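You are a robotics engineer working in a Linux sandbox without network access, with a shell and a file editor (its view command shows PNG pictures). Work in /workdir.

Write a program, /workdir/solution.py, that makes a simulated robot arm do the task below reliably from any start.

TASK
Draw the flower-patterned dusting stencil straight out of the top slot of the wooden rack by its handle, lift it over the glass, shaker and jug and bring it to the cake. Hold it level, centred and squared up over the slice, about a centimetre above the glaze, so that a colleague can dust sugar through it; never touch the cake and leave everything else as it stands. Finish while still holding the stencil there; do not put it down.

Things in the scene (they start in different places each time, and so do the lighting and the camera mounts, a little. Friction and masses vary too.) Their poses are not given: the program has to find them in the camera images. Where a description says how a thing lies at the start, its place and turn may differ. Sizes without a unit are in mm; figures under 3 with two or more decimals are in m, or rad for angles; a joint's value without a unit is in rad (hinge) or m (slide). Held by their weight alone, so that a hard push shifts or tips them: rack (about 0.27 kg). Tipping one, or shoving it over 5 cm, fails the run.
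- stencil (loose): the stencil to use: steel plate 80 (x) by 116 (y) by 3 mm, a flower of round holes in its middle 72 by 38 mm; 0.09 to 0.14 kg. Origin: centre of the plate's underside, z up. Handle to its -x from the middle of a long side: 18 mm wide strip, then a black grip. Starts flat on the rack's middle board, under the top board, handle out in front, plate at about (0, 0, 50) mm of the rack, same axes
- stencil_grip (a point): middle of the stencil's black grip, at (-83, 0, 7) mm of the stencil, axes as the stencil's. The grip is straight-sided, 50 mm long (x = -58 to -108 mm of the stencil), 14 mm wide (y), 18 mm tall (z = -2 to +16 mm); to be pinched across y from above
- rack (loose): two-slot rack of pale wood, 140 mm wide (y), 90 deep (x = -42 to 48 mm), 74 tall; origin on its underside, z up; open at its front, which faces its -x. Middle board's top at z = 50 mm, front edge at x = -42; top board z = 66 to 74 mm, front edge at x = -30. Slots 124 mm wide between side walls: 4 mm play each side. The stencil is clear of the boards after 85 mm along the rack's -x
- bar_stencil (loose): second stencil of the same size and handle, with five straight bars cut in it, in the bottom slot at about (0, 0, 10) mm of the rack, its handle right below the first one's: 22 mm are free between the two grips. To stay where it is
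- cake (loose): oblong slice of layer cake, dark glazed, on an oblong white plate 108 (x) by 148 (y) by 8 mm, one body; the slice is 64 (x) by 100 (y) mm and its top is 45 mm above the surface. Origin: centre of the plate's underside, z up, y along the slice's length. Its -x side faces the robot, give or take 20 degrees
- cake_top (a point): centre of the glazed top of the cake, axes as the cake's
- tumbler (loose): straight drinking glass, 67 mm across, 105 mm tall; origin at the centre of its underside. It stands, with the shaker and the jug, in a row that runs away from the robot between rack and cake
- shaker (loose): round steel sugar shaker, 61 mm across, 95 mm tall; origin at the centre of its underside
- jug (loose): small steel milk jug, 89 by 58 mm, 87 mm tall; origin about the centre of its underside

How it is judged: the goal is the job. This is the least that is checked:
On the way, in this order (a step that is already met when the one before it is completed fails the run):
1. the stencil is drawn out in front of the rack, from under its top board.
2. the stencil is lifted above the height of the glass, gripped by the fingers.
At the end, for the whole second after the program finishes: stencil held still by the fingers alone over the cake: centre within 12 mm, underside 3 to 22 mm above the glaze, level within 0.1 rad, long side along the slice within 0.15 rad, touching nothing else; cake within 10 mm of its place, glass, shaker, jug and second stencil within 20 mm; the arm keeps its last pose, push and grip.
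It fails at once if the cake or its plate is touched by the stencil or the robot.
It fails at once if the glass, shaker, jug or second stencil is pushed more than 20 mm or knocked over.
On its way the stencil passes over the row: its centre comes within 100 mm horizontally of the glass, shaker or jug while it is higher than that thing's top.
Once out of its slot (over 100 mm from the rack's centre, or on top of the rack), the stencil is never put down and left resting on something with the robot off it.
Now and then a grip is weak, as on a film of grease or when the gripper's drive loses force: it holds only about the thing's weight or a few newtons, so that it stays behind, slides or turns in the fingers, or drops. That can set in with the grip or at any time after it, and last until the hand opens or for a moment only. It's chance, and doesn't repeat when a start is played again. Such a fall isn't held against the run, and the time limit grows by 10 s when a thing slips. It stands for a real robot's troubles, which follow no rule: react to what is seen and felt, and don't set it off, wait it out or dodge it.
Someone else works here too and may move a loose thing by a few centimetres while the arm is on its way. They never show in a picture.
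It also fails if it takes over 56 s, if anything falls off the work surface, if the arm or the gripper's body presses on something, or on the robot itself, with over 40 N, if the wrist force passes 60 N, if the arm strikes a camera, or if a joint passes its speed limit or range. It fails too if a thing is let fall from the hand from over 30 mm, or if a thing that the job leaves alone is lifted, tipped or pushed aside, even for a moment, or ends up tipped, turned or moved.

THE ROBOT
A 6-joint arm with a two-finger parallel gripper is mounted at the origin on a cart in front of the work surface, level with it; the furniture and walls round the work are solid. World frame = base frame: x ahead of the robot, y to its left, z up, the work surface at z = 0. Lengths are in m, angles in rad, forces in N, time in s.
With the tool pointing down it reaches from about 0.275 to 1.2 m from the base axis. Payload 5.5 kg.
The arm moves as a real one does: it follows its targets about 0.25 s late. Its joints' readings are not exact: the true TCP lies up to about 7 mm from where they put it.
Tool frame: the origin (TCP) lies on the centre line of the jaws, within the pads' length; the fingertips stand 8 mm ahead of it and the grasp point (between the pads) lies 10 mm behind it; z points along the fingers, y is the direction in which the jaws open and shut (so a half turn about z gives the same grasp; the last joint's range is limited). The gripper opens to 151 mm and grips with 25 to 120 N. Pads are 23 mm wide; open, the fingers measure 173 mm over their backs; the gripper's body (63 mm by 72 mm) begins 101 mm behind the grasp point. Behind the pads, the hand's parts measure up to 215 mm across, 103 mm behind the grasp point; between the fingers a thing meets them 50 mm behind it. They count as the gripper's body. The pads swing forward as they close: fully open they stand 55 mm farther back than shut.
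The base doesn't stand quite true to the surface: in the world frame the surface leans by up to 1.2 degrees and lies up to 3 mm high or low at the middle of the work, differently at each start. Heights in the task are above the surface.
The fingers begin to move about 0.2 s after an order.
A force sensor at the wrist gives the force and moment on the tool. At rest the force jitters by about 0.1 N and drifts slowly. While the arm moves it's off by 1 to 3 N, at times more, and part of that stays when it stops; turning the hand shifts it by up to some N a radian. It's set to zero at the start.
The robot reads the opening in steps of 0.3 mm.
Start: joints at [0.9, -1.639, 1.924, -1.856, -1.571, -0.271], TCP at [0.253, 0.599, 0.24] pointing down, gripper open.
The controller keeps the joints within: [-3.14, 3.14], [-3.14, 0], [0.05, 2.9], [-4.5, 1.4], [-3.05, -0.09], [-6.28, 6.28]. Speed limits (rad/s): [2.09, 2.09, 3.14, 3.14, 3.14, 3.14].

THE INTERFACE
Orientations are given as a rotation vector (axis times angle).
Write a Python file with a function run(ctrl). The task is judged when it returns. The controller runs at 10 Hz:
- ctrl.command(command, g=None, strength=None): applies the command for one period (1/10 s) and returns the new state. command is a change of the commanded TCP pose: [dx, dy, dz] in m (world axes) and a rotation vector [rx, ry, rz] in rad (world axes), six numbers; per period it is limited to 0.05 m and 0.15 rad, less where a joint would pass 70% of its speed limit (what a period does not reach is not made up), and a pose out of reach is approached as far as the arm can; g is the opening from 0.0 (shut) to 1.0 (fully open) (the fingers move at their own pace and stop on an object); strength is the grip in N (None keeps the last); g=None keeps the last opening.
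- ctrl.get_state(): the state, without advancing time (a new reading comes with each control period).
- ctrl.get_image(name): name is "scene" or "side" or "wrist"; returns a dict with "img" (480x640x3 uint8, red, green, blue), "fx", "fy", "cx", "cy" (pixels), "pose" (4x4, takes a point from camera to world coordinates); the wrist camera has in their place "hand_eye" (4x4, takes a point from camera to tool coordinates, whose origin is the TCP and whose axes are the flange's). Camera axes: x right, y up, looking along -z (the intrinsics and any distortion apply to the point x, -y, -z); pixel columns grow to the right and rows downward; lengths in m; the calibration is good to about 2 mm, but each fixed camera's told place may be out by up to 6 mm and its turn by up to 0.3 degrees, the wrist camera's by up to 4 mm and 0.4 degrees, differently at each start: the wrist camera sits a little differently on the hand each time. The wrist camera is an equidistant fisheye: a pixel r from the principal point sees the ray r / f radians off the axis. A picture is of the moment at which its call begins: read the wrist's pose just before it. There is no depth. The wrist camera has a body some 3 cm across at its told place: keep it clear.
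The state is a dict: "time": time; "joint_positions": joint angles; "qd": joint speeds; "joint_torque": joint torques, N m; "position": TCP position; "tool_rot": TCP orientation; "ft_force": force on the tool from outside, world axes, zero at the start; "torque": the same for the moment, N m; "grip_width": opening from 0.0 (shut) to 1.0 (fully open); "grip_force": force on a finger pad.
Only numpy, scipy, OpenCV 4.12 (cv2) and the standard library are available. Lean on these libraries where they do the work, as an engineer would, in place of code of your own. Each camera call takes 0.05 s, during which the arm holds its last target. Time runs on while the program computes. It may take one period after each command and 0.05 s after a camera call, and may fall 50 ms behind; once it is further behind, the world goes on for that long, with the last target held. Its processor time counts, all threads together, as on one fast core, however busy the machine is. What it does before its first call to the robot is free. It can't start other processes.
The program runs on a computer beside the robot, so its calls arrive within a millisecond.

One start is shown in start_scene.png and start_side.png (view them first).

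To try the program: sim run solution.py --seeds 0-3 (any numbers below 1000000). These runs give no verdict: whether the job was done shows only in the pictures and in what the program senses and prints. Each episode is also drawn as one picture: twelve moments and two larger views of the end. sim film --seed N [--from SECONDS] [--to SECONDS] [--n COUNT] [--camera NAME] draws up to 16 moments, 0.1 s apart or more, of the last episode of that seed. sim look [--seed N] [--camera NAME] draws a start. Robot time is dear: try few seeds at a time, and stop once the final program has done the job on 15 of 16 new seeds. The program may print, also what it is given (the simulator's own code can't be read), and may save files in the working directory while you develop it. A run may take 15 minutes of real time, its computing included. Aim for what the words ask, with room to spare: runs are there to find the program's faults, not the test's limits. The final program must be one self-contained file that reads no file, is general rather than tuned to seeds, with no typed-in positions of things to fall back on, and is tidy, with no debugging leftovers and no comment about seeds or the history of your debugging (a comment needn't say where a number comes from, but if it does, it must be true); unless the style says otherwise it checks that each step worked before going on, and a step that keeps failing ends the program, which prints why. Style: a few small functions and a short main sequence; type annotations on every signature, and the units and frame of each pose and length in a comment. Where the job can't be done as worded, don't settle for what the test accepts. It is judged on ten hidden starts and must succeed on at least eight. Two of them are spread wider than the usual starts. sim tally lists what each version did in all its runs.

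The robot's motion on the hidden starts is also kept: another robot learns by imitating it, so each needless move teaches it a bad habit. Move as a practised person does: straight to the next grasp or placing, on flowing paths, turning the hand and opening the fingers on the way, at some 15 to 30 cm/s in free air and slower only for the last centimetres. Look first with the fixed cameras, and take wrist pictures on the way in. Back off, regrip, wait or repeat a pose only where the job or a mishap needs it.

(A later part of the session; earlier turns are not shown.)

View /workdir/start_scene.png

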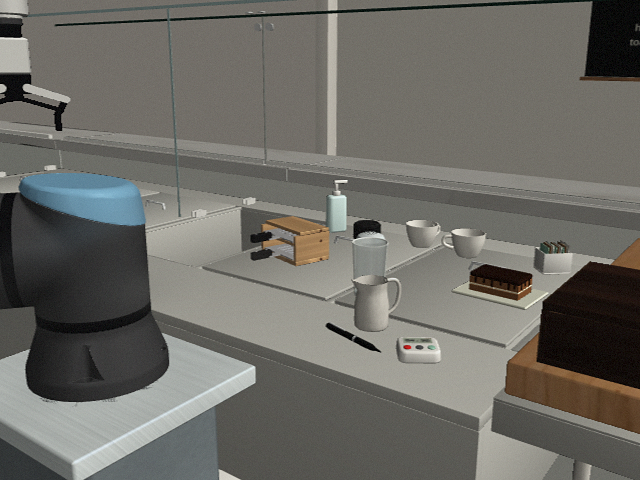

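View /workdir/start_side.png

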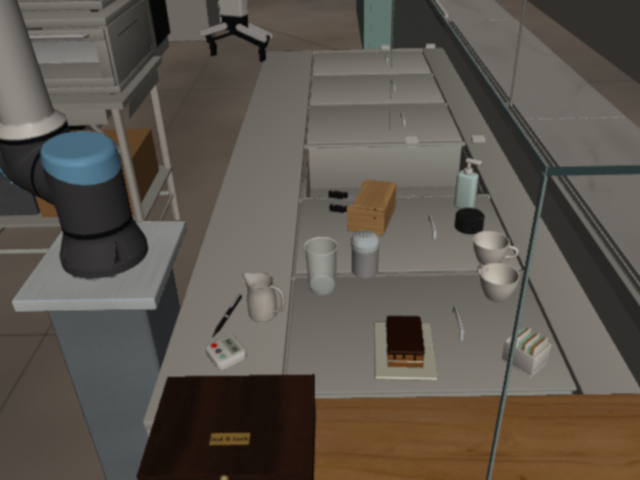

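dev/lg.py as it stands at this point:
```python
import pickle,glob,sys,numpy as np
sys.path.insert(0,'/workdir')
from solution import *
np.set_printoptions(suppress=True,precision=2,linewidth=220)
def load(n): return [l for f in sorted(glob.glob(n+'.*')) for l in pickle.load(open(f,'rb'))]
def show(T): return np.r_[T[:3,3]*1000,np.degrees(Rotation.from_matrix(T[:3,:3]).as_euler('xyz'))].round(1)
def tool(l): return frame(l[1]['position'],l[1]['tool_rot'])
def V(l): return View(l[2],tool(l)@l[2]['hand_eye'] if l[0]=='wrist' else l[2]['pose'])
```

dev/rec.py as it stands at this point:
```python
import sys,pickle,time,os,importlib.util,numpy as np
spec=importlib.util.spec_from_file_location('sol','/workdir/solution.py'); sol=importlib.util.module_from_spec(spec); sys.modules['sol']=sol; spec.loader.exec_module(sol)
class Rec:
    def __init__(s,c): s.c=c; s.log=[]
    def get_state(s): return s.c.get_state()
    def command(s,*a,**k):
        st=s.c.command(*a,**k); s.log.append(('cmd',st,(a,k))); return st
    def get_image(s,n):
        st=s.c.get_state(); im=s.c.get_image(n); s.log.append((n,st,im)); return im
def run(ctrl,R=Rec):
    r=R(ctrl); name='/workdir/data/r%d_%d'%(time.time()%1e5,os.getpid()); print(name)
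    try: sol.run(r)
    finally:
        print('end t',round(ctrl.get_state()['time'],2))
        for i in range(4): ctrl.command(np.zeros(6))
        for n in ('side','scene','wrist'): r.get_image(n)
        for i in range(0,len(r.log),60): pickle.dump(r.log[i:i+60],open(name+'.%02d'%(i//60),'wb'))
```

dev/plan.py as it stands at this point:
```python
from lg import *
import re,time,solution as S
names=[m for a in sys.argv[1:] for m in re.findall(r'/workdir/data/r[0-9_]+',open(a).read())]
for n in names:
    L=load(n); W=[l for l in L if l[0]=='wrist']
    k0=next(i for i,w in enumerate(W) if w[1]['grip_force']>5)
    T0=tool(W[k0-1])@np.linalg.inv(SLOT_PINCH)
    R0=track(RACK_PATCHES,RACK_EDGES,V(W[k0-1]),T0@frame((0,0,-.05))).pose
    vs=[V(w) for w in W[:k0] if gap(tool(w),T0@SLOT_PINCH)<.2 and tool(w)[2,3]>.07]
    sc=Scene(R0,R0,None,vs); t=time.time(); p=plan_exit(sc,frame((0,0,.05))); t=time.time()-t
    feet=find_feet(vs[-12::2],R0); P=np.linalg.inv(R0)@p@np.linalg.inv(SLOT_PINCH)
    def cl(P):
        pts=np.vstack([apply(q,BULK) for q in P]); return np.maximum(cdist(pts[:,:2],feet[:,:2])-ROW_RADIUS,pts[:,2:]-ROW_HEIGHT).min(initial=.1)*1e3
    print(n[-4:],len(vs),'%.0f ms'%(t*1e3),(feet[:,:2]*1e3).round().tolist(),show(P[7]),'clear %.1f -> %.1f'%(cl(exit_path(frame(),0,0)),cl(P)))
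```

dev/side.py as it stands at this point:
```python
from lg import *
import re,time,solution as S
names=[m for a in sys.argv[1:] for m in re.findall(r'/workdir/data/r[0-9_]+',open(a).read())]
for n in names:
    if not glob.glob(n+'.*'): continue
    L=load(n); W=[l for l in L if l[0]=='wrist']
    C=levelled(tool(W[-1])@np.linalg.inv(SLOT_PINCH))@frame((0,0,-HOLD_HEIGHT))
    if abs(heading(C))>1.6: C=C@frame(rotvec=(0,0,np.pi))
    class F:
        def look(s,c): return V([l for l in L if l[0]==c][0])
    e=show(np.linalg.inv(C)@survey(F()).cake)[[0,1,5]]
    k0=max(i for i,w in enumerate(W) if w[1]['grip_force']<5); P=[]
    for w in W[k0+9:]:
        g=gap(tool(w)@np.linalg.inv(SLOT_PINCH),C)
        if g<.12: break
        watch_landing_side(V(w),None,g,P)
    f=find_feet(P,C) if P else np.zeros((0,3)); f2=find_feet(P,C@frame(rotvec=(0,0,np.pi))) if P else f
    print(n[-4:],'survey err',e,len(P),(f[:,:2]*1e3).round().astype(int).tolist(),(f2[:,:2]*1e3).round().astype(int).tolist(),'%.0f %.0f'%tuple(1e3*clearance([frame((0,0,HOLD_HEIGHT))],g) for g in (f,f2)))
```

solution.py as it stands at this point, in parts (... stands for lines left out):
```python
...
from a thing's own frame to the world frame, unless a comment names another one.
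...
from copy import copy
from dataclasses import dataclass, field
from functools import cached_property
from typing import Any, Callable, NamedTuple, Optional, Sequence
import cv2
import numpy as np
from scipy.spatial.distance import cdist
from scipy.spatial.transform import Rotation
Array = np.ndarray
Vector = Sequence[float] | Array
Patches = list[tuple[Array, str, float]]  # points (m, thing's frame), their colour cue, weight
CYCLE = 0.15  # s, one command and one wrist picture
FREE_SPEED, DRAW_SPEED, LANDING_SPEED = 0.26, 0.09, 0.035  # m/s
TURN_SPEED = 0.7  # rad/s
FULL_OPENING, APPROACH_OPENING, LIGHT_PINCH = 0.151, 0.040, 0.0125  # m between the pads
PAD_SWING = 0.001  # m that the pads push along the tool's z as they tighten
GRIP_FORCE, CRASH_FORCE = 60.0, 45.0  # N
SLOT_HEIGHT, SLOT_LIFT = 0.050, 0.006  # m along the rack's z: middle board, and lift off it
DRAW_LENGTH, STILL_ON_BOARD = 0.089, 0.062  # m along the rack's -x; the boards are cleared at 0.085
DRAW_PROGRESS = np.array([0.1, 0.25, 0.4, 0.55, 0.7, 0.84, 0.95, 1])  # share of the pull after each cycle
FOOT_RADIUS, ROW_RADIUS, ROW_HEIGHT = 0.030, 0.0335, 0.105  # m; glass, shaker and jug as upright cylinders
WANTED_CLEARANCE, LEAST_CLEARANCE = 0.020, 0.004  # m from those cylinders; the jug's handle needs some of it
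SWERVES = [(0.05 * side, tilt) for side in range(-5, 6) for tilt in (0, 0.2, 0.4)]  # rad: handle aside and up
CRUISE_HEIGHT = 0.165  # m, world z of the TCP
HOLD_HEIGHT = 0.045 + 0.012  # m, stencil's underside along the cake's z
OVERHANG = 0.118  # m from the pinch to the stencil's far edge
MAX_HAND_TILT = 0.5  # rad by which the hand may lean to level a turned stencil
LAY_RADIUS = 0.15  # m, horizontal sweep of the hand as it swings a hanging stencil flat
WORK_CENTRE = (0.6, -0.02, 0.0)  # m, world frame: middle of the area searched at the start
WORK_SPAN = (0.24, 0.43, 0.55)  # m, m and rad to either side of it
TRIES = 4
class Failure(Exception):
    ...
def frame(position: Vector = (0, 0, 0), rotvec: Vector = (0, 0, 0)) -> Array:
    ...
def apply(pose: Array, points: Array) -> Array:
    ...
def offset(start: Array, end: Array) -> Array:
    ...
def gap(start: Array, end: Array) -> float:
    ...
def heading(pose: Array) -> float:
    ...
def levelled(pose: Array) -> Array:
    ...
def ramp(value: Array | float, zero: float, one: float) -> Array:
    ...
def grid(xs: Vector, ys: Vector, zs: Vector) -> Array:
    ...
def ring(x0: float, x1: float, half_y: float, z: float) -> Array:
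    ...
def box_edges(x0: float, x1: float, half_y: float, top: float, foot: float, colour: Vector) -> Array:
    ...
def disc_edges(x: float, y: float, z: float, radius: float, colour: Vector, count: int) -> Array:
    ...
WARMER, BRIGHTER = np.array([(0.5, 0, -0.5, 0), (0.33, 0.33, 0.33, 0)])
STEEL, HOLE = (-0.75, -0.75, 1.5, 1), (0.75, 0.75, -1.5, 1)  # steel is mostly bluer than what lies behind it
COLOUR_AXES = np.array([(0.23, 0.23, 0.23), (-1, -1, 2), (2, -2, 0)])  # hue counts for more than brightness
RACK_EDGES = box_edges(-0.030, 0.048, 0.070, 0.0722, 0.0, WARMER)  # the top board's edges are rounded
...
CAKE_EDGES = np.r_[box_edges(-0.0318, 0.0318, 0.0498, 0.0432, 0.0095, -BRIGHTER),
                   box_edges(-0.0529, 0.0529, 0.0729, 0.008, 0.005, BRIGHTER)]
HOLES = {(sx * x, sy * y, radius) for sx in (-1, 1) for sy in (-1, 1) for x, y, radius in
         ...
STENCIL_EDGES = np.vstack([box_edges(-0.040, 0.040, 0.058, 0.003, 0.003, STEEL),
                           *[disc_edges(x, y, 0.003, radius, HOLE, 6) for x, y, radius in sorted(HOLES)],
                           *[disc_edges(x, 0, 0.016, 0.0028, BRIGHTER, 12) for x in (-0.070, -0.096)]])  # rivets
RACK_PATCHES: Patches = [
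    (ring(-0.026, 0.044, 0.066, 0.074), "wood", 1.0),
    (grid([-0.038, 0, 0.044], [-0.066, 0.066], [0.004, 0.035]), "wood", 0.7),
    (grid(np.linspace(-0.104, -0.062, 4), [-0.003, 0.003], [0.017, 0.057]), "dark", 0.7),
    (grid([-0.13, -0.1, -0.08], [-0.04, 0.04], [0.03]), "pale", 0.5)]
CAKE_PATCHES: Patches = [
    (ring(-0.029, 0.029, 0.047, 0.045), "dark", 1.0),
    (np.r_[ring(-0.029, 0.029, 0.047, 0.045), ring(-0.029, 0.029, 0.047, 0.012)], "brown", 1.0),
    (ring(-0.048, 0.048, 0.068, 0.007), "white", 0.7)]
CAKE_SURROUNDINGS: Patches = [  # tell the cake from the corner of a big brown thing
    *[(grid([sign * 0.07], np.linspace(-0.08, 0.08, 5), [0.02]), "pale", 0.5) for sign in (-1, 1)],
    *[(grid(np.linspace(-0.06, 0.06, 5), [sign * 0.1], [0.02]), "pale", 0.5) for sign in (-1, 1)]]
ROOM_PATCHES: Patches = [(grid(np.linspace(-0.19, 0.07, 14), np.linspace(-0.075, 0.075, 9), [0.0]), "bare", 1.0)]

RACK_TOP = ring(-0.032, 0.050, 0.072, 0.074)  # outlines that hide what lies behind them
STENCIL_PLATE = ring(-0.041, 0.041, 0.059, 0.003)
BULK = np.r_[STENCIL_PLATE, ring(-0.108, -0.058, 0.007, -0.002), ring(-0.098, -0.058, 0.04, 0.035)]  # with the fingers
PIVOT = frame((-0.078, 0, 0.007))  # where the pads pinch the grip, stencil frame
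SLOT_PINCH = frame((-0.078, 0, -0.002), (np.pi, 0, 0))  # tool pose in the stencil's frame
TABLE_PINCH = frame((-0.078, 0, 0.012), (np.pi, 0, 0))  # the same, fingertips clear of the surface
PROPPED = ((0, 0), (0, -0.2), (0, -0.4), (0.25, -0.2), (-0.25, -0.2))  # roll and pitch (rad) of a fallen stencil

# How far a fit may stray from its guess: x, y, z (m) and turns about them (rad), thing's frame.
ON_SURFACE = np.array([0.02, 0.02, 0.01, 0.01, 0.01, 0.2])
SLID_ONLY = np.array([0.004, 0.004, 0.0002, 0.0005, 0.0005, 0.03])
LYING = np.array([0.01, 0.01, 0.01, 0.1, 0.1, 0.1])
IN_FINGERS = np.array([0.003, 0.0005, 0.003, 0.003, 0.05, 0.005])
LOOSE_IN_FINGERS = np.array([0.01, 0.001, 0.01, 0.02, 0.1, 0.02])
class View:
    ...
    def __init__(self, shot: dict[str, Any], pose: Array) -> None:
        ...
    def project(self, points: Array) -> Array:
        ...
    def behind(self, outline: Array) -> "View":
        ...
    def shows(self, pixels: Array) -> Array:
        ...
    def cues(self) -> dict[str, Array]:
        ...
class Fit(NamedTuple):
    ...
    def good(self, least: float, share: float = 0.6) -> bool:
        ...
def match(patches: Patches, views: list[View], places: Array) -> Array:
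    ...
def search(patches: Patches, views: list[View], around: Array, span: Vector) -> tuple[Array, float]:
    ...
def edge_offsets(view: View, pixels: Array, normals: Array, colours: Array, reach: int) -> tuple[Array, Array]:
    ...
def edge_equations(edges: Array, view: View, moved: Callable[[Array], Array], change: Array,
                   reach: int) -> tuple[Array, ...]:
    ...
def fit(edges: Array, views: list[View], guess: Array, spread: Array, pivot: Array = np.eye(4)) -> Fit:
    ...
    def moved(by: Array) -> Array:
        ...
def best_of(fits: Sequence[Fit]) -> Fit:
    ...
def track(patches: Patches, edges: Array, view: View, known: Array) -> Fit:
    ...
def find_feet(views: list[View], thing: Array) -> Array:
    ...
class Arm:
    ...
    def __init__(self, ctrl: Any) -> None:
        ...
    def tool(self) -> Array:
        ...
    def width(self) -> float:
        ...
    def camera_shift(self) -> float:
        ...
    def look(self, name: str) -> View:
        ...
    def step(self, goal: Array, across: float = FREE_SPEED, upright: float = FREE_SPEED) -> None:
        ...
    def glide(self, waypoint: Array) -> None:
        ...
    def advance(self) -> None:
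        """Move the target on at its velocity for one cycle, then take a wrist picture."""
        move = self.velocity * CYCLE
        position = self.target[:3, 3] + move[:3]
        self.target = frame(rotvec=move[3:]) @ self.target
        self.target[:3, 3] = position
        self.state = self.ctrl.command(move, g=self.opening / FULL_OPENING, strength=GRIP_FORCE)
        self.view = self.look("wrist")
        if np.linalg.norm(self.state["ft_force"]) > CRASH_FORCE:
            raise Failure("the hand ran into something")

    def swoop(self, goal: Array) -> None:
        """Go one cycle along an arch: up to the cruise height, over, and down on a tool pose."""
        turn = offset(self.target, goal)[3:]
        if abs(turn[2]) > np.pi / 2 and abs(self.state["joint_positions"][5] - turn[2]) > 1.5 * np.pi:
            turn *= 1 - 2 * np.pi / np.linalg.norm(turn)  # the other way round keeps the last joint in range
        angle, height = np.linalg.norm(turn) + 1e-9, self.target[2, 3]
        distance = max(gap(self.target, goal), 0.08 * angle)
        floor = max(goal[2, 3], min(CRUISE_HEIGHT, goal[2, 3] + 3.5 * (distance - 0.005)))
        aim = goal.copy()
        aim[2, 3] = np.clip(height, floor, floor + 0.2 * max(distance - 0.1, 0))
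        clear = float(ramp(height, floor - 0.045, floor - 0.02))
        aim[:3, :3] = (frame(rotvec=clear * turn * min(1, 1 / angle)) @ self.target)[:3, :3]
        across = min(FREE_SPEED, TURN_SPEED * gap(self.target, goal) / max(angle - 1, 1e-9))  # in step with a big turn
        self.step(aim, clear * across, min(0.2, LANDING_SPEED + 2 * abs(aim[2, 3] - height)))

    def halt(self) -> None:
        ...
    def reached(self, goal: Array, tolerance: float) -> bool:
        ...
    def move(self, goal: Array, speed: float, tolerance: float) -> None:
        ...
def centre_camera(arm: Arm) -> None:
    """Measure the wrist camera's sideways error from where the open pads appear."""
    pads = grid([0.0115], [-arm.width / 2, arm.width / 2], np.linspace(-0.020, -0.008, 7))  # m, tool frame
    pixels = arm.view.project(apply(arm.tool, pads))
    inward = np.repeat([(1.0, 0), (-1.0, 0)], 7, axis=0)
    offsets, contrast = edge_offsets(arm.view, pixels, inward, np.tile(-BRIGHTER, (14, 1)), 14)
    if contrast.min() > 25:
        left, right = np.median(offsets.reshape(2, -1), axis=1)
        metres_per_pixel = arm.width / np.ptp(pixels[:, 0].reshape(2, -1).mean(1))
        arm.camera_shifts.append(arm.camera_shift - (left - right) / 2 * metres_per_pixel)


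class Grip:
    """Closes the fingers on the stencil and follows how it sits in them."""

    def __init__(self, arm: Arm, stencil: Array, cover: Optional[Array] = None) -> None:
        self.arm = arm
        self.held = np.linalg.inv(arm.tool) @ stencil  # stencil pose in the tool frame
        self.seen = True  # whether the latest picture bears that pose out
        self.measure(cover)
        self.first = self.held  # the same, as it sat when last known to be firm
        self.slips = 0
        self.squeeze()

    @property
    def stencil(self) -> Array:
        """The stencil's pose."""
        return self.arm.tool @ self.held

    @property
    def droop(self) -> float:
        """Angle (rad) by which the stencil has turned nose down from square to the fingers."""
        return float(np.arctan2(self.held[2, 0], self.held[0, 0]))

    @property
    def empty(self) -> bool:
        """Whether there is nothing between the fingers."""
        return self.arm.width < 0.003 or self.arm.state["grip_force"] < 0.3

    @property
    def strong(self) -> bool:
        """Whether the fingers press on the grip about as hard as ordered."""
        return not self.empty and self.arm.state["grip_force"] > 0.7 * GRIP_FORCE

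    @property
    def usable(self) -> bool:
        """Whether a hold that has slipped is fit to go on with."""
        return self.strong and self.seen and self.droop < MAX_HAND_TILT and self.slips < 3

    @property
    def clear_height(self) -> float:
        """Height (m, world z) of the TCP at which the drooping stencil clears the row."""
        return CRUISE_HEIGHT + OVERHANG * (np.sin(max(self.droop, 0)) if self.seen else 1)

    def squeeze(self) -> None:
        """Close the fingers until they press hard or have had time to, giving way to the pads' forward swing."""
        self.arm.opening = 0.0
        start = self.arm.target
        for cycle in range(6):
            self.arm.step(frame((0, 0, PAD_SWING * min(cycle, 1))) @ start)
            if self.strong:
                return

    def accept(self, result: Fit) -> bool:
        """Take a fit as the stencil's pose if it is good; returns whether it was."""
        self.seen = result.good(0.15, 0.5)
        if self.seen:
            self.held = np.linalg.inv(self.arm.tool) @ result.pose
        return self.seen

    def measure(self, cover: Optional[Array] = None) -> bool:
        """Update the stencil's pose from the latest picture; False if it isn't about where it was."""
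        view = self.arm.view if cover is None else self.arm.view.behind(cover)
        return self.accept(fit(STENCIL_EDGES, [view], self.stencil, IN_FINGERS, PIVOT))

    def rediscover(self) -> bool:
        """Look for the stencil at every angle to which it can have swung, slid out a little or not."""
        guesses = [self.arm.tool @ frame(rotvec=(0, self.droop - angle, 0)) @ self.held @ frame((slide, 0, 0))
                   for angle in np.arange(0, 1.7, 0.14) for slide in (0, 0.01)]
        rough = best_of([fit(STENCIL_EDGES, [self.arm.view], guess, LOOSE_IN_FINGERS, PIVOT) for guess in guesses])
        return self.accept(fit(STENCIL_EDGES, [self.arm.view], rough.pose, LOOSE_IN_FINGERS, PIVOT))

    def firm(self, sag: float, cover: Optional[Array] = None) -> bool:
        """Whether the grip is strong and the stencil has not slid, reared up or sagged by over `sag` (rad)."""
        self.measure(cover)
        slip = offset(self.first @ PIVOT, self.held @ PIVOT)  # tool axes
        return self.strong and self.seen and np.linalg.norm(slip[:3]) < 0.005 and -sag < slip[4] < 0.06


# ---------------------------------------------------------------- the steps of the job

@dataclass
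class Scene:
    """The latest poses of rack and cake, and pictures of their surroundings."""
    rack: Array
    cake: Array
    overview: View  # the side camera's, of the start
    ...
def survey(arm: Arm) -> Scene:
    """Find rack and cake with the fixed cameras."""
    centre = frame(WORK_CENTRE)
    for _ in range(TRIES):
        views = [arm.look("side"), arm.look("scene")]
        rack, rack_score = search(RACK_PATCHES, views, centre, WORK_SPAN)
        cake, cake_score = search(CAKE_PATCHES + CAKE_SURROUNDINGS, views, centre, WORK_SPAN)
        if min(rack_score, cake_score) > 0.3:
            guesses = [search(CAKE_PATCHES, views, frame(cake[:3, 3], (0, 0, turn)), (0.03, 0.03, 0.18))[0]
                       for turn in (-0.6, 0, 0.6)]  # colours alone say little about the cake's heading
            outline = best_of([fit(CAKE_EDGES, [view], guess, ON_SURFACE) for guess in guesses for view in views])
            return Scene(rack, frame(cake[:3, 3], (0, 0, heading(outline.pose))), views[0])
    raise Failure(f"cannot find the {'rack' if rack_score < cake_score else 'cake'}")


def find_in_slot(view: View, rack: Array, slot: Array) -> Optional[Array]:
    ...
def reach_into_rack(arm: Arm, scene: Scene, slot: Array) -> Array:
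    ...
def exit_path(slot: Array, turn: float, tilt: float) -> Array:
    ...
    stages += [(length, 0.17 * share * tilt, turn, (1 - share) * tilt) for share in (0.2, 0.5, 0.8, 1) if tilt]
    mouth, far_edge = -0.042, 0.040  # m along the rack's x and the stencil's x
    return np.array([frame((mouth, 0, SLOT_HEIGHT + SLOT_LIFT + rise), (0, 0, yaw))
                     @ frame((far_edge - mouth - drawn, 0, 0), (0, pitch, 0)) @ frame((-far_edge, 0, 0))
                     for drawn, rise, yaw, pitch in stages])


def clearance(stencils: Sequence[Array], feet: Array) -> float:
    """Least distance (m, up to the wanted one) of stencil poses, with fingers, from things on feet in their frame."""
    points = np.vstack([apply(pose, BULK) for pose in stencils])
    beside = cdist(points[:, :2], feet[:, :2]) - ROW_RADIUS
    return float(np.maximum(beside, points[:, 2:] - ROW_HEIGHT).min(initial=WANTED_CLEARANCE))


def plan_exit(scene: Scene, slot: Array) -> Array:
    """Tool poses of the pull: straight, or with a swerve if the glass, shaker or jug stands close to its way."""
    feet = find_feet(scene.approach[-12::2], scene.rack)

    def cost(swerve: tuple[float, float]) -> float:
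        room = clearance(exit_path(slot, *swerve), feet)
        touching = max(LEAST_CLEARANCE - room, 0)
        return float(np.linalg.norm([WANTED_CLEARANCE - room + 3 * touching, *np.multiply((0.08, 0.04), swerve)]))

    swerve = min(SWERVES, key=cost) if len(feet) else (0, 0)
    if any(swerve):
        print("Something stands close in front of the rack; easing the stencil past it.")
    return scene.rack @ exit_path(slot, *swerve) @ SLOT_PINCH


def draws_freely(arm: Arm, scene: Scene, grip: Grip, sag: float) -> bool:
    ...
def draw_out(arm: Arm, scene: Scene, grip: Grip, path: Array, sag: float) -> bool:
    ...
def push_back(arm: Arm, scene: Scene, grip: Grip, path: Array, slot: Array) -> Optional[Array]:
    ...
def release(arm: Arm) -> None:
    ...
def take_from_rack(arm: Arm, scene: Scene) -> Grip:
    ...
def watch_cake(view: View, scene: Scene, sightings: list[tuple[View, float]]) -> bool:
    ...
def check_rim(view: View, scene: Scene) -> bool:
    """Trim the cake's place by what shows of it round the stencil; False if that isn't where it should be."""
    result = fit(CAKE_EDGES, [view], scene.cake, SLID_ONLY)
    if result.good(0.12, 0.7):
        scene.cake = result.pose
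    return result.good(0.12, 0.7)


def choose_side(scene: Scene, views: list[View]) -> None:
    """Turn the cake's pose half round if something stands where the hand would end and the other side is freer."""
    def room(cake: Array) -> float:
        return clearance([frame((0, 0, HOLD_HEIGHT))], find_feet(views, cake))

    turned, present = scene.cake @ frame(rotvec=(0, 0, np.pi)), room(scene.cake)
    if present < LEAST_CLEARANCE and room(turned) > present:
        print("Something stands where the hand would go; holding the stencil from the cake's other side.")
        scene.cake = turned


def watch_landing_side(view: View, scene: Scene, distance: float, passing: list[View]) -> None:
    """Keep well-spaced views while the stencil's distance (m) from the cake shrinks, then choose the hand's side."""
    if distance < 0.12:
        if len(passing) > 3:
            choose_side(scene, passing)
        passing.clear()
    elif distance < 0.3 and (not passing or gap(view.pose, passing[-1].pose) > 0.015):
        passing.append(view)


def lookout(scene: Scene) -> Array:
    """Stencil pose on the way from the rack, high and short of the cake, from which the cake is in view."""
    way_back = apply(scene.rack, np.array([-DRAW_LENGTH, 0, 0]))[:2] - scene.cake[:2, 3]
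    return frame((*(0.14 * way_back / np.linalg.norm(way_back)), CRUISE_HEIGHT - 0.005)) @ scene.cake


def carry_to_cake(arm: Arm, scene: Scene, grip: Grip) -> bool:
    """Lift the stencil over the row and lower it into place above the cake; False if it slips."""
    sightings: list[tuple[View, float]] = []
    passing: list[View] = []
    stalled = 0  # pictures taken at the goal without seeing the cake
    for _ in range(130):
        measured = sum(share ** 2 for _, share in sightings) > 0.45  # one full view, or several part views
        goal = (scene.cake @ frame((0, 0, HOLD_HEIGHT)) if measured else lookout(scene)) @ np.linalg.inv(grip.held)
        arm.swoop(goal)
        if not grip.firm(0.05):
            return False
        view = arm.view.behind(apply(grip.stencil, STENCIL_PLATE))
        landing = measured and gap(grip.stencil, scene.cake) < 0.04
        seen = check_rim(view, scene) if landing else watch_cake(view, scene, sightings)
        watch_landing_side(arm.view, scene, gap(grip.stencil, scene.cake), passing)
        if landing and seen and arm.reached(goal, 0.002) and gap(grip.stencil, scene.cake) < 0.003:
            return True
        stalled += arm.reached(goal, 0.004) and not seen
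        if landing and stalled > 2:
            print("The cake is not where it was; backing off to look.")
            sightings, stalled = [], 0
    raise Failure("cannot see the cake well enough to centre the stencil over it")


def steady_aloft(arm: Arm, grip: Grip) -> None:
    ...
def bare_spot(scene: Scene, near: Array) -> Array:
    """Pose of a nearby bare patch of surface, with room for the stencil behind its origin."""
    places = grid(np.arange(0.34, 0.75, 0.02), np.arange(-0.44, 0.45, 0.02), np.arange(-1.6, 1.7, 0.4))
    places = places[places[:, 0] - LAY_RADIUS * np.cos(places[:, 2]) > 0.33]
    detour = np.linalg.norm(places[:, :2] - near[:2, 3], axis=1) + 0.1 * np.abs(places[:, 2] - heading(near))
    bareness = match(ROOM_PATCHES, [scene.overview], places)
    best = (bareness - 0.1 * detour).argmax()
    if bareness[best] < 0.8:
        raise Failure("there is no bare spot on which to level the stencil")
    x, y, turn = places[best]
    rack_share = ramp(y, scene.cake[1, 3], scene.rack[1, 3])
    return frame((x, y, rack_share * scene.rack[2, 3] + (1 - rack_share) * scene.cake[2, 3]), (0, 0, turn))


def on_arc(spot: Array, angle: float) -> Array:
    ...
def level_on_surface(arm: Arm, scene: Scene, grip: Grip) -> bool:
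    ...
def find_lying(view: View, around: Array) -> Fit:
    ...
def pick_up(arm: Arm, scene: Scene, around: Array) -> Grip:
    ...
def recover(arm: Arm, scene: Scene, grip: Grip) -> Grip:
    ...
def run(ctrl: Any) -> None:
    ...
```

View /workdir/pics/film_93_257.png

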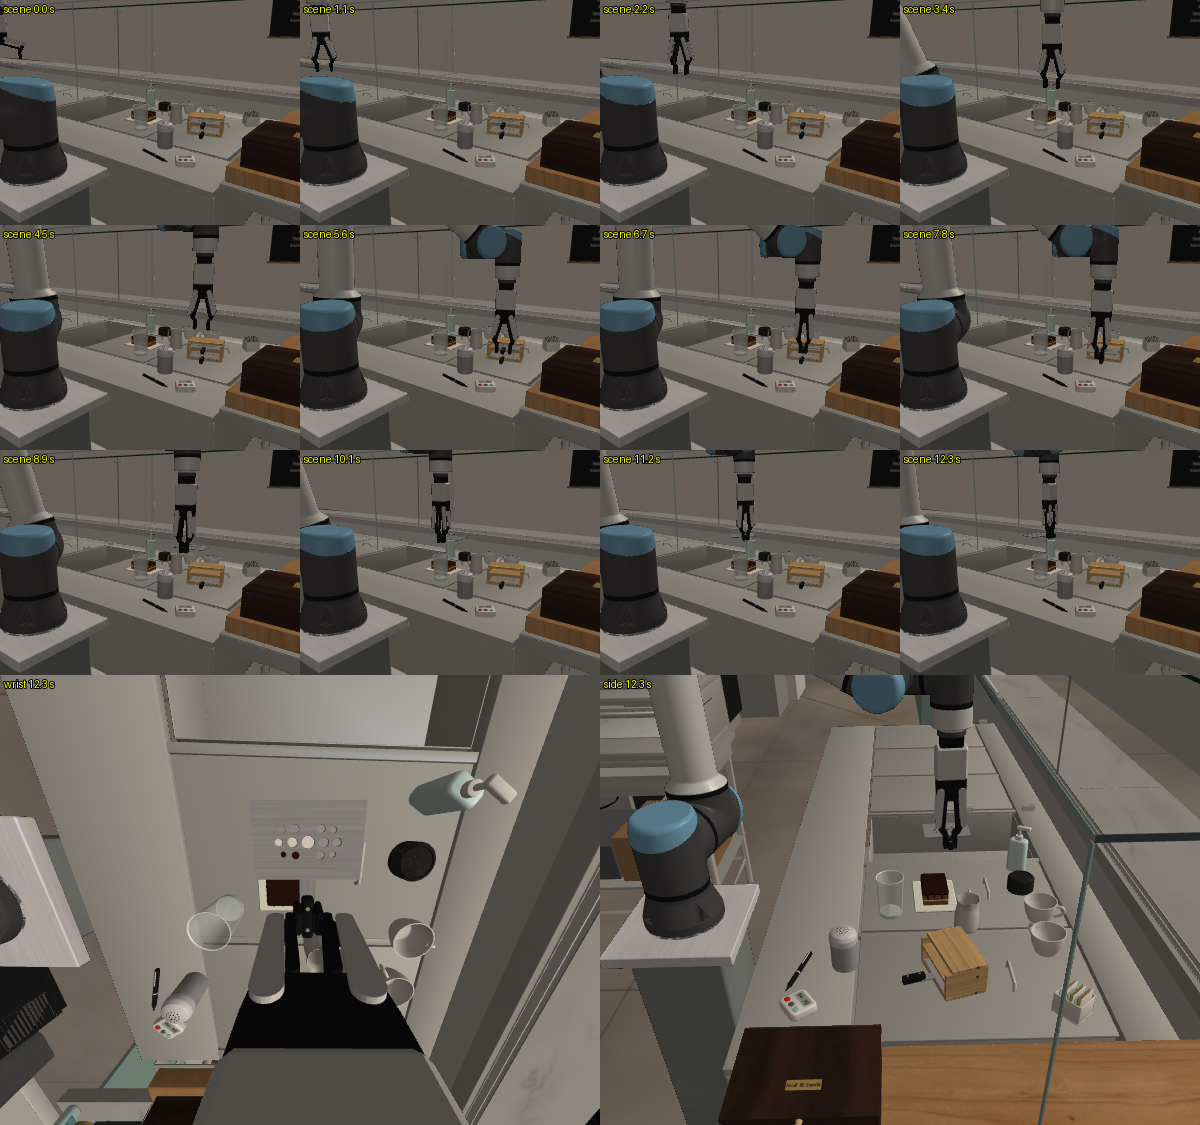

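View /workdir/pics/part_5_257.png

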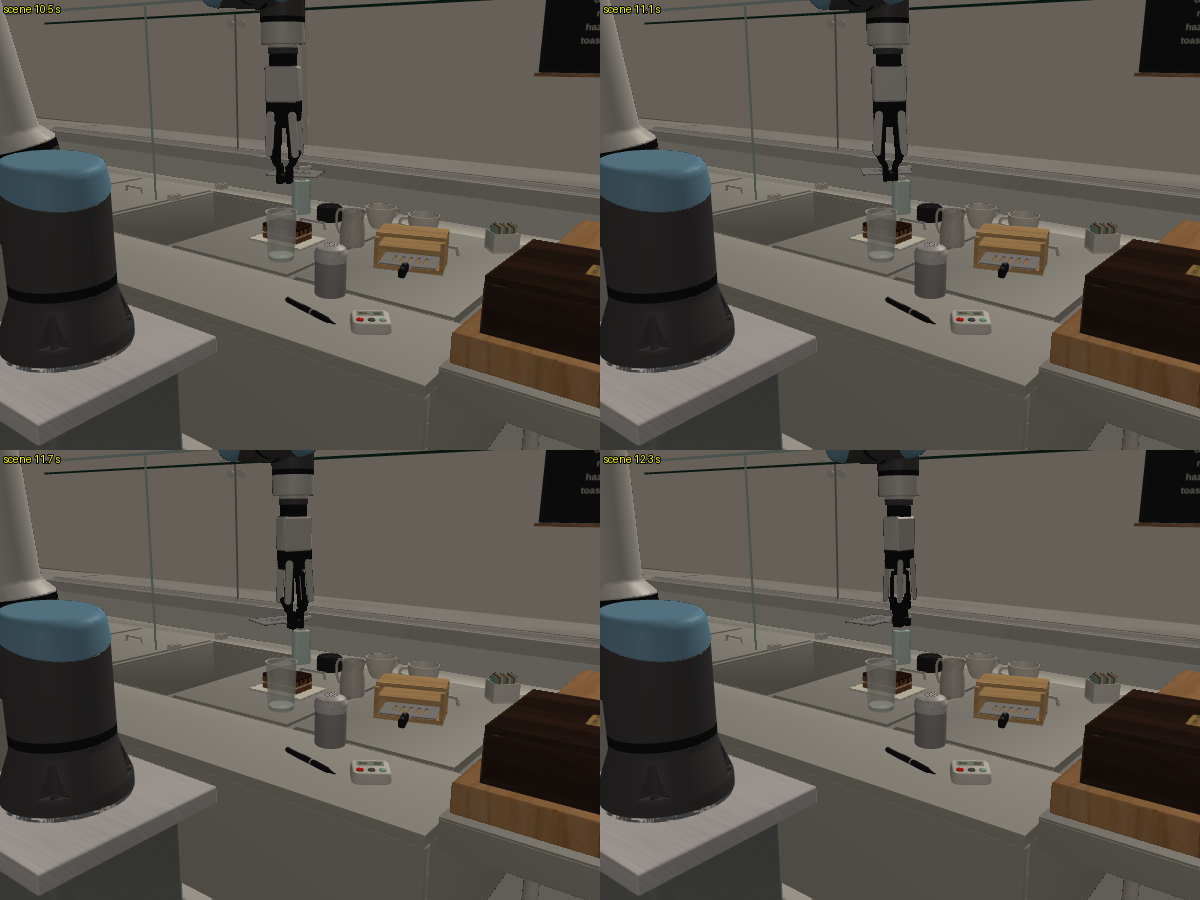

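```bash
cd /workdir && cat > dev/guard.py <<'E'
from lg import *
D=[pickle.load(open(f,'rb')) for f in glob.glob('data/p_*.pkl')+glob.glob('data/start_*.pkl')]
def ray(d,u,v): return np.asarray(d['pose'])[:3,:3]@np.array([(u-d['cx'])/d['fx'],-(v-d['cy'])/d['fy'],-1])
out=[]
for d in D[:6]:
    out.append(np.hstack([d['scene']['img'][:200,:,::-1],d['side']['img'][100:300,:,::-1]]))
    v1,v2=(View(d[n],np.asarray(d[n]['pose'])) for n in('scene','side'))
    for x,z,c in ((.72,.55,(0,0,255)),):
        for k,v in enumerate((v1,v2)):
            for p in v.project(grid([x],np.linspace(-.6,.6,40),[z])): cv2.circle(out[-1],(int(p[0])+640*k,int(p[1])-100*k),1,c,-1)
cv2.imwrite('data/z.png',np.vstack(out[:4])); print(np.asarray(D[0]['scene']['pose'])[:3,3],np.asarray(D[0]['side']['pose'])[:3,3])
E
python3 dev/guard.py
```

View /workdir/data/z.png

```text
[-0.5  -0.77  0.41] [ 0.49 -1.17  0.75]
```

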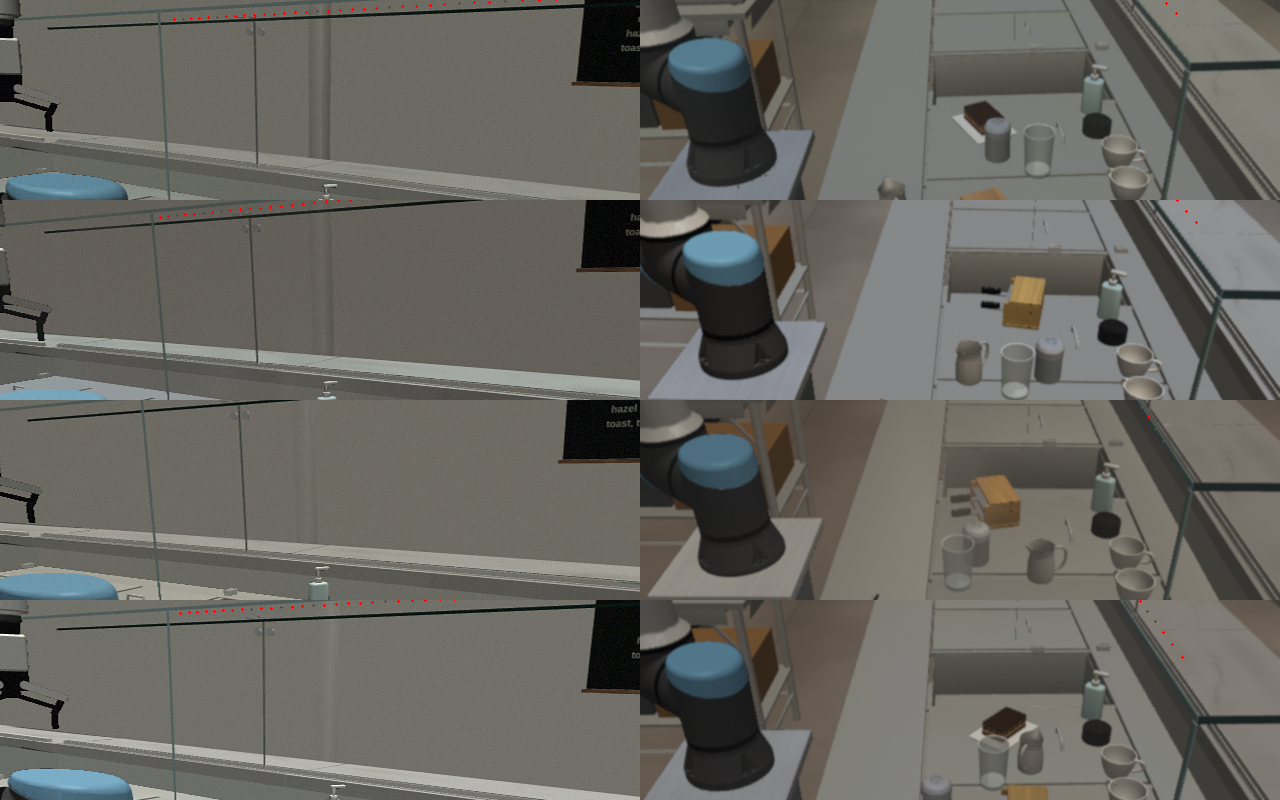

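```bash
cd /workdir && python3 - <<'E'
s=open('solution.py').read()
def rep(a,b):
    global s
    assert s.count(a)==1,(s.count(a),a)
    s=s.replace(a,b)
rep('''        across = min(FREE_SPEED, TURN_SPEED * gap(self.target, goal) / max(angle - 1, 1e-9))  # in step with a big turn
        self.step(aim, clear * across, min(''','''        self.step(aim, clear * FREE_SPEED, min(''')
a=s.index("def choose_side"); b=s.index("def lookout(")
s=s[:a]+'''def plan_hold(feet: Array) -> Array:
    """Stencil pose over the cake, centred unless the hand would touch a thing on these feet; all in the cake's frame."""
    def pose(dodge: Vector) -> Array:
        return frame((*dodge[:2], HOLD_HEIGHT), (0, 0, dodge[2]))

    def cost(dodge: Vector) -> float:
        touching = max(LEAST_CLEARANCE - clearance([pose(dodge)], feet), 0)
        return 10 * touching + float(np.linalg.norm(np.multiply((1, 1, 0.08), dodge)))

    dodge = min(DODGES, key=cost)
    if any(dodge):
        print("Something stands close to the cake; holding the stencil slightly aside to keep off it.")
    return pose(dodge)


def watch_landing(view: View, scene: Scene, distance: float, passing: list[View]) -> None:
    """Keep well-spaced views while the stencil's distance (m) from the cake shrinks, then plan the hold from them."""
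    if distance < 0.12:
        if len(passing) > 3:
            scene.hold = plan_hold(find_feet(passing, scene.cake))
        passing.clear()
    elif distance < 0.3 and (not passing or gap(view.pose, passing[-1].pose) > 0.015):
        passing.append(view)


'''+s[b:]
rep("watch_landing_side(arm.view","watch_landing(arm.view")
rep("goal = (scene.cake @ frame((0, 0, HOLD_HEIGHT)) if measured","goal = (scene.cake @ scene.hold if measured")
rep("gap(grip.stencil, scene.cake) < 0.003:","gap(grip.stencil, scene.cake @ scene.hold) < 0.003:")
rep('''    overview: View  # the side''','''    hold: Array  # where the stencil is to end, cake frame
    overview: View  # the side''')
rep('''            return Scene(rack, frame(cake[:3, 3], (0, 0, heading(outline.pose))), views[0])
''','''            cake = frame(cake[:3, 3], (0, 0, heading(outline.pose)))
            return Scene(rack, cake, frame((0, 0, HOLD_HEIGHT)), views[0])
''')
rep('''for tilt in (0, 0.2, 0.4)]  # rad: handle aside and up
''','''for tilt in (0, 0.1, 0.2)]  # rad: handle aside and up
DODGES = [(x, y, 0.03 * turn) for x in (0, 0.002, 0.005) for y in (0, -0.003, 0.003, -0.006, 0.006)
          for turn in range(-3, 4)]  # m, m and rad by which the final hold may be off, cake frame
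WRIST, WRIST_LIMIT = np.array([0, 0, -0.42]), 0.65  # m, tool frame; world x at which it meets the sneeze guard
''')
rep('''BULK = np.r_[STENCIL_PLATE, ring(-0.108, -0.058, 0.007, -0.002), ring(-0.098, -0.058, 0.04, 0.035)]  # with the fingers
''','''BULK = np.r_[STENCIL_PLATE, ring(-0.108, -0.058, 0.007, -0.002),  # plate and grip
             ring(-0.090, -0.066, 0.018, -0.010), ring(-0.095, -0.061, 0.034, 0.040)]  # fingertips and knuckles
''')
rep('''        self.target[:3, 3] = position
''','''        self.target[:3, 3] = position
        if apply(self.target, WRIST)[0] > WRIST_LIMIT:
            raise Failure("the wrist would strike the sneeze guard")
''')
rep("np.arange(0.34, 0.75, 0.02)","np.arange(0.34, WRIST_LIMIT - 0.02, 0.02)")
open('solution.py','w').write(s)
s=open('dev/rec.py').read()
s=s.replace("""        print('end t',round(ctrl.get_state()['time'],2))
        for i in range(4): ctrl.command(np.zeros(6))
        for n in ('side','scene','wrist'): r.get_image(n)
""","""        try:
            print('end t',round(ctrl.get_state()['time'],2))
            for i in range(4): ctrl.command(np.zeros(6))
            for n in ('side','scene','wrist'): r.get_image(n)
        except BaseException: pass
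""")
open('dev/rec.py','w').write(s)
s=open('dev/side.py').read().replace('watch_landing_side','watch_landing'); open('dev/side.py','w').write(s)
s=open('dev/plan.py').read().replace('Scene(R0,R0,None,vs)','Scene(R0,R0,None,None,vs)'); open('dev/plan.py','w').write(s)
E
awk 'length>120' solution.py; python3 dev/plan.py data/c.txt | grep -v Some
sim run dev/rec.py --seeds 229,257,286 > data/d.txt 2>&1; grep -v drawn data/d.txt; python3 dev/side.py data/d.txt;  python3 dev/sum.py data/d.txt
```

View /workdir/data/z1.png

```text
    """Stencil pose over the cake, centred unless the hand would touch a thing on these feet; all in the cake's frame."""
5129 10 45 ms [[-151.0, -80.0]] [-91.    9.9  56.    0.    0.  -11.5] clear -3.8 -> 6.3
5133 11 46 ms [[-120.0, -83.0], [-212.0, -4.0]] [-91.   12.5  60.    0.    5.7 -14.3] clear -18.5 -> -0.4
5135 10 33 ms [[-101.0, -84.0]] [-91.2  12.6  56.    0.    0.  -14.3] clear -8.4 -> -4.2
5132 10 33 ms [[-126.0, 82.0]] [-91.  -12.5  60.    0.    5.7  14.3] clear -10.5 -> 0.6
seed 229: ran (11.69 s, 0.14 s of it while the program computed)
  peaks (forces smoothed over 0.04 s; joint_speed as a share of its limit): {'wrist_N': 4.35, 'joint_speed': 0.25}
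  printed:
    /workdir/data/r26333_6996
    Something stands close to the cake; holding the stencil slightly aside to keep off it.
    Holding the stencil over the cake.
    end t 9.84
seed 257: ran (13.26 s, 0.21 s of it while the program computed)
  peaks (forces smoothed over 0.04 s; joint_speed as a share of its limit): {'wrist_N': 4.25, 'joint_speed': 0.31}
  printed:
    /workdir/data/r26333_6997
    Holding the stencil over the cake.
    end t 11.35
seed 286: ran (14.99 s, 0.14 s of it while the program computed)
  peaks (forces smoothed over 0.04 s; joint_speed as a share of its limit): {'wrist_N': 4.11, 'joint_speed': 0.36}
  printed:
    /workdir/data/r26333_6998
    Something stands close in front of the rack; easing the stencil past it.
    The stencil slips in the rack; gripping it again.
    Something stands close in front of the rack; easing the stencil past it.
    Something stands close to the cake; holding the stencil slightly aside to keep off it.
    Holding the stencil over the cake.
    end t 13.14
3 run
6996 survey err [-9.  -4.5 -1.1] 4 [[-134, 30]] [] 1 20
6997 survey err [-16.3 -13.3  -0. ] 5 [[-112, -72]] [[-69, 143]] 8 20
6998 survey err [  7.7 -29.    4.8] 6 [[-108, -70]] [] 5 20
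r26333_6996 wrist rim: [ 4.9 -1.6 13.6  0.7 -0.4  1.5] 0.28/0.31 | scene gap 11.4 (0.67 0.64) | rack moved 1.8 (0.49) minF 60.0
r26333_6997 wrist rim: [-2.2  0.  10.3  0.2 -2.3 -0.1] 0.39/0.39 | scene gap 8.2 (0.65 0.53) | rack moved 0.9 (0.49) minF 61.0
r26333_6998 wrist rim: [ 0.8  5.5  8.7 -0.3 -0.9 -4.5] 0.34/0.36 | scene gap 8.0 (0.45 0.66) | rack moved 1.4 (0.47) minF 0.0
```

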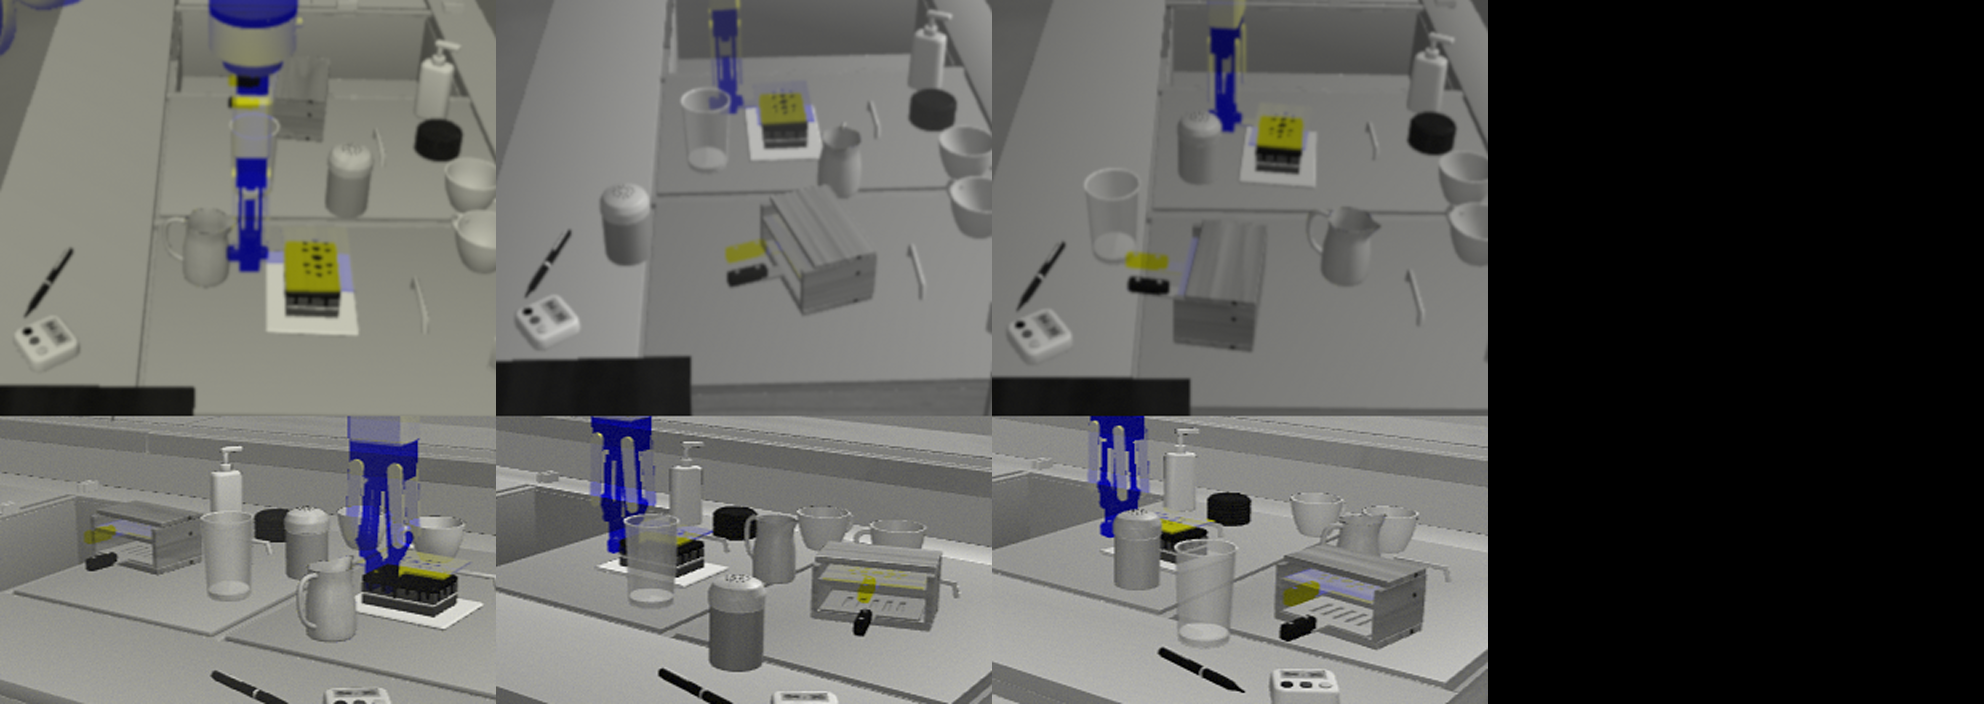

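```bash
cd /workdir && python3 - <<'E'
s=open('solution.py').read()
def rep(a,b):
    global s
    assert s.count(a)==1,(s.count(a),a)
    s=s.replace(a,b)
a=s.index("def clearance("); b=s.index("def plan_exit(")
s=s[:a]+'''def crowding(stencils: Sequence[Array], feet: Array, margin: float) -> float:
    """How far (m, summed over the things) stencil and fingers come inside a margin (m) round things on these feet.

    The stencil's poses and the feet are in the same upright frame.
    """
    points = np.vstack([apply(pose, BULK) for pose in stencils])
    room = np.maximum(cdist(points[:, :2], feet[:, :2]) - ROW_RADIUS, points[:, 2:] - ROW_HEIGHT).min(0)
    return float(np.clip(margin - room, 0, None).sum())


'''+s[b:]
rep('''        room = clearance(exit_path(slot, *swerve), feet)
        touching = max(LEAST_CLEARANCE - room, 0)
        return float(np.linalg.norm([WANTED_CLEARANCE - room + 3 * touching, *np.multiply((0.08, 0.04), swerve)]))
''','''        path = exit_path(slot, *swerve)
        risk = crowding(path, feet, WANTED_CLEARANCE) + 3 * crowding(path, feet, LEAST_CLEARANCE)
        return float(np.linalg.norm([risk, *np.multiply((0.08, 0.06), swerve)]))
''')
rep('''        touching = max(LEAST_CLEARANCE - clearance([pose(dodge)], feet), 0)
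        return 10 * touching + float(np.linalg.norm(np.multiply((1, 1, 0.08), dodge)))
''','''        risk = 10 * crowding([pose(dodge)], feet, LEAST_CLEARANCE)
        return risk + float(np.linalg.norm(np.multiply((1, 1, 0.08), dodge)))
''')
rep('''"""Stencil pose over the cake, centred unless the hand would touch a thing on these feet; all in the cake's frame."""''','''"""Stencil pose over the cake, centred unless the hand would touch a thing on these feet; all cake frame."""''')
open('solution.py','w').write(s)
s=open('dev/side.py').read().replace("1e3*clearance([frame((0,0,HOLD_HEIGHT))],g)","20-1e3*crowding([frame((0,0,HOLD_HEIGHT))],g,.02)"); open('dev/side.py','w').write(s)
E
awk 'length>120' solution.py; python3 dev/plan.py data/c.txt data/d.txt| grep -v Some
python3 - <<'E'
import sys; sys.path.insert(0,'dev')
from lg import *
L=load('data/r26333_6997'); W=[l for l in L if l[0]=='wrist']
k0=max(i for i,w in enumerate(W) if w[1]['grip_force']<5)
H=np.linalg.inv(SLOT_PINCH)
for w in W[k0::2]+W[-1:]:
    f=fit(STENCIL_EDGES,[V(w)],tool(w)@H,IN_FINGERS*[1,6,1,1,1,1],PIVOT); H=np.linalg.inv(tool(w))@f.pose
    print(round(w[1]['time'],2),show(SLOT_PINCH@H),round(f.matched,2),show(tool(w)@np.linalg.inv(SLOT_PINCH)))
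cv2.imwrite('data/z.png',cv2.resize(W[-1][2]['img'][40:300,170:500,::-1],None,fx=3,fy=3))
E
```

View /workdir/data/z.png

```text
5129 10 51 ms [[-151.0, -80.0]] [-91.    9.9  56.    0.    0.  -11.5] clear -3.8 -> 6.3
5133 11 49 ms [[-120.0, -83.0], [-212.0, -4.0]] [-90.4  12.4  63.9   0.   11.5 -14.3] clear -18.5 -> -0.3
5135 10 42 ms [[-101.0, -84.0]] [-91.2  12.6  56.    0.    0.  -14.3] clear -8.4 -> -4.2
5132 10 44 ms [[-126.0, 82.0]] [-91.2 -12.6  56.    0.    0.   14.3] clear -10.5 -> 0.5
6996 11 32 ms [] [-89.  -0.  56.   0.   0.  -0.] clear 100.0 -> 100.0
6997 11 28 ms [] [-89.  -0.  56.   0.   0.   0.] clear 100.0 -> 100.0
6998 11 55 ms [[-147.0, 84.0]] [-90.7  -7.4  56.    0.    0.    8.6] clear -3.3 -> 5.5
5.9 [-0.1 -1.7 -0.  -0.  -0.1 -0. ] 0.36 [ 633.7 -252.    53.9   -0.1   -0.2   18.1]
6.2 [ 0.8 -2.3  3.3 -0.  -2.3  0.1] 0.35 [ 633.8 -252.1   55.    -0.1   -0.2   18.2]
6.5 [ 1.1 -2.8  6.1 -0.  -4.  -0. ] 0.36 [ 633.7 -252.    58.6   -0.1   -0.2   18.2]
6.8 [ 0.5 -2.7  2.1 -0.  -2.1 -0.1] 0.34 [ 629.1 -253.3   59.6   -0.1   -0.2   17.8]
7.1 [-0.1 -2.5 -2.  -0.   0.8 -0.1] 0.65 [ 609.3 -259.4   59.7   -0.1   -0.2   17.4]
7.4 [-0.  -2.4 -0.7 -0.  -0.5 -0. ] 0.75 [ 585.3 -267.    59.6   -0.1   -0.2   17.4]
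7.7 [ 0.  -2.4 -0.7 -0.1 -0.7 -0. ] 0.95 [ 563.2 -273.8   59.5   -0.1   -0.2   17.4]
8.0 [ 0.  -2.4 -0.7 -0.1 -0.7  0. ] 0.82 [ 552.9 -276.8   67.6   -0.1   -0.2   17.4]
8.3 [ 0.  -2.4 -0.7 -0.1 -0.7  0.1] 0.95 [ 552.1 -277.7  110.1   -0.1   -0.2   17.3]
8.6 [ 0.  -2.4 -0.7 -0.1 -0.6  0. ] 0.95 [ 556.1 -263.7  145.8   -0.     0.    13.2]
8.9 [ 0.  -2.4 -0.7 -0.1 -0.7  0.1] 0.95 [ 567.6 -216.9  162.8    0.1    0.3    6.2]
9.2 [-0.  -2.4 -0.6 -0.1 -0.8  0.1] 0.92 [ 582.  -150.1  166.9    0.2   -0.2    2. ]
9.5 [-0.1 -2.4 -0.5 -0.2 -1.1  0. ] 0.91 [596.1 -77.9 168.1   0.2  -0.9   0.9]
9.8 [ 0.  -2.4 -0.8 -0.1 -0.7  0.1] 0.93 [607.1 -16.7 168.5   0.2  -1.2   0.8]
10.1 [ 0.  -2.5 -0.7 -0.2 -0.5  0.1] 0.95 [615.2  28.3 168.5   0.3  -1.5   0.8]
10.4 [ 0.1 -2.4 -0.8 -0.2 -0.3  0.1] 0.98 [620.2  55.4 142.6   0.4  -1.8   0.7]
10.7 [ 0.1 -2.4 -0.9 -0.2 -0.3  0.1] 0.97 [621.1  63.5 100.    0.5  -1.9   0.7]
11.0 [ 0.1 -2.5 -1.2 -0.2 -0.1  0. ] 0.97 [620.9  64.6  73.3   0.5  -2.    0.6]
11.3 [ 0.1 -2.4 -1.2 -0.2 -0.1  0.1] 0.98 [620.9  64.7  64.9   0.5  -2.2   0.7]
11.85 [ 0.1 -2.4 -1.2 -0.2 -0.2  0.1] 0.98 [621.1  65.2  63.8   0.5  -2.2   0.8]
```

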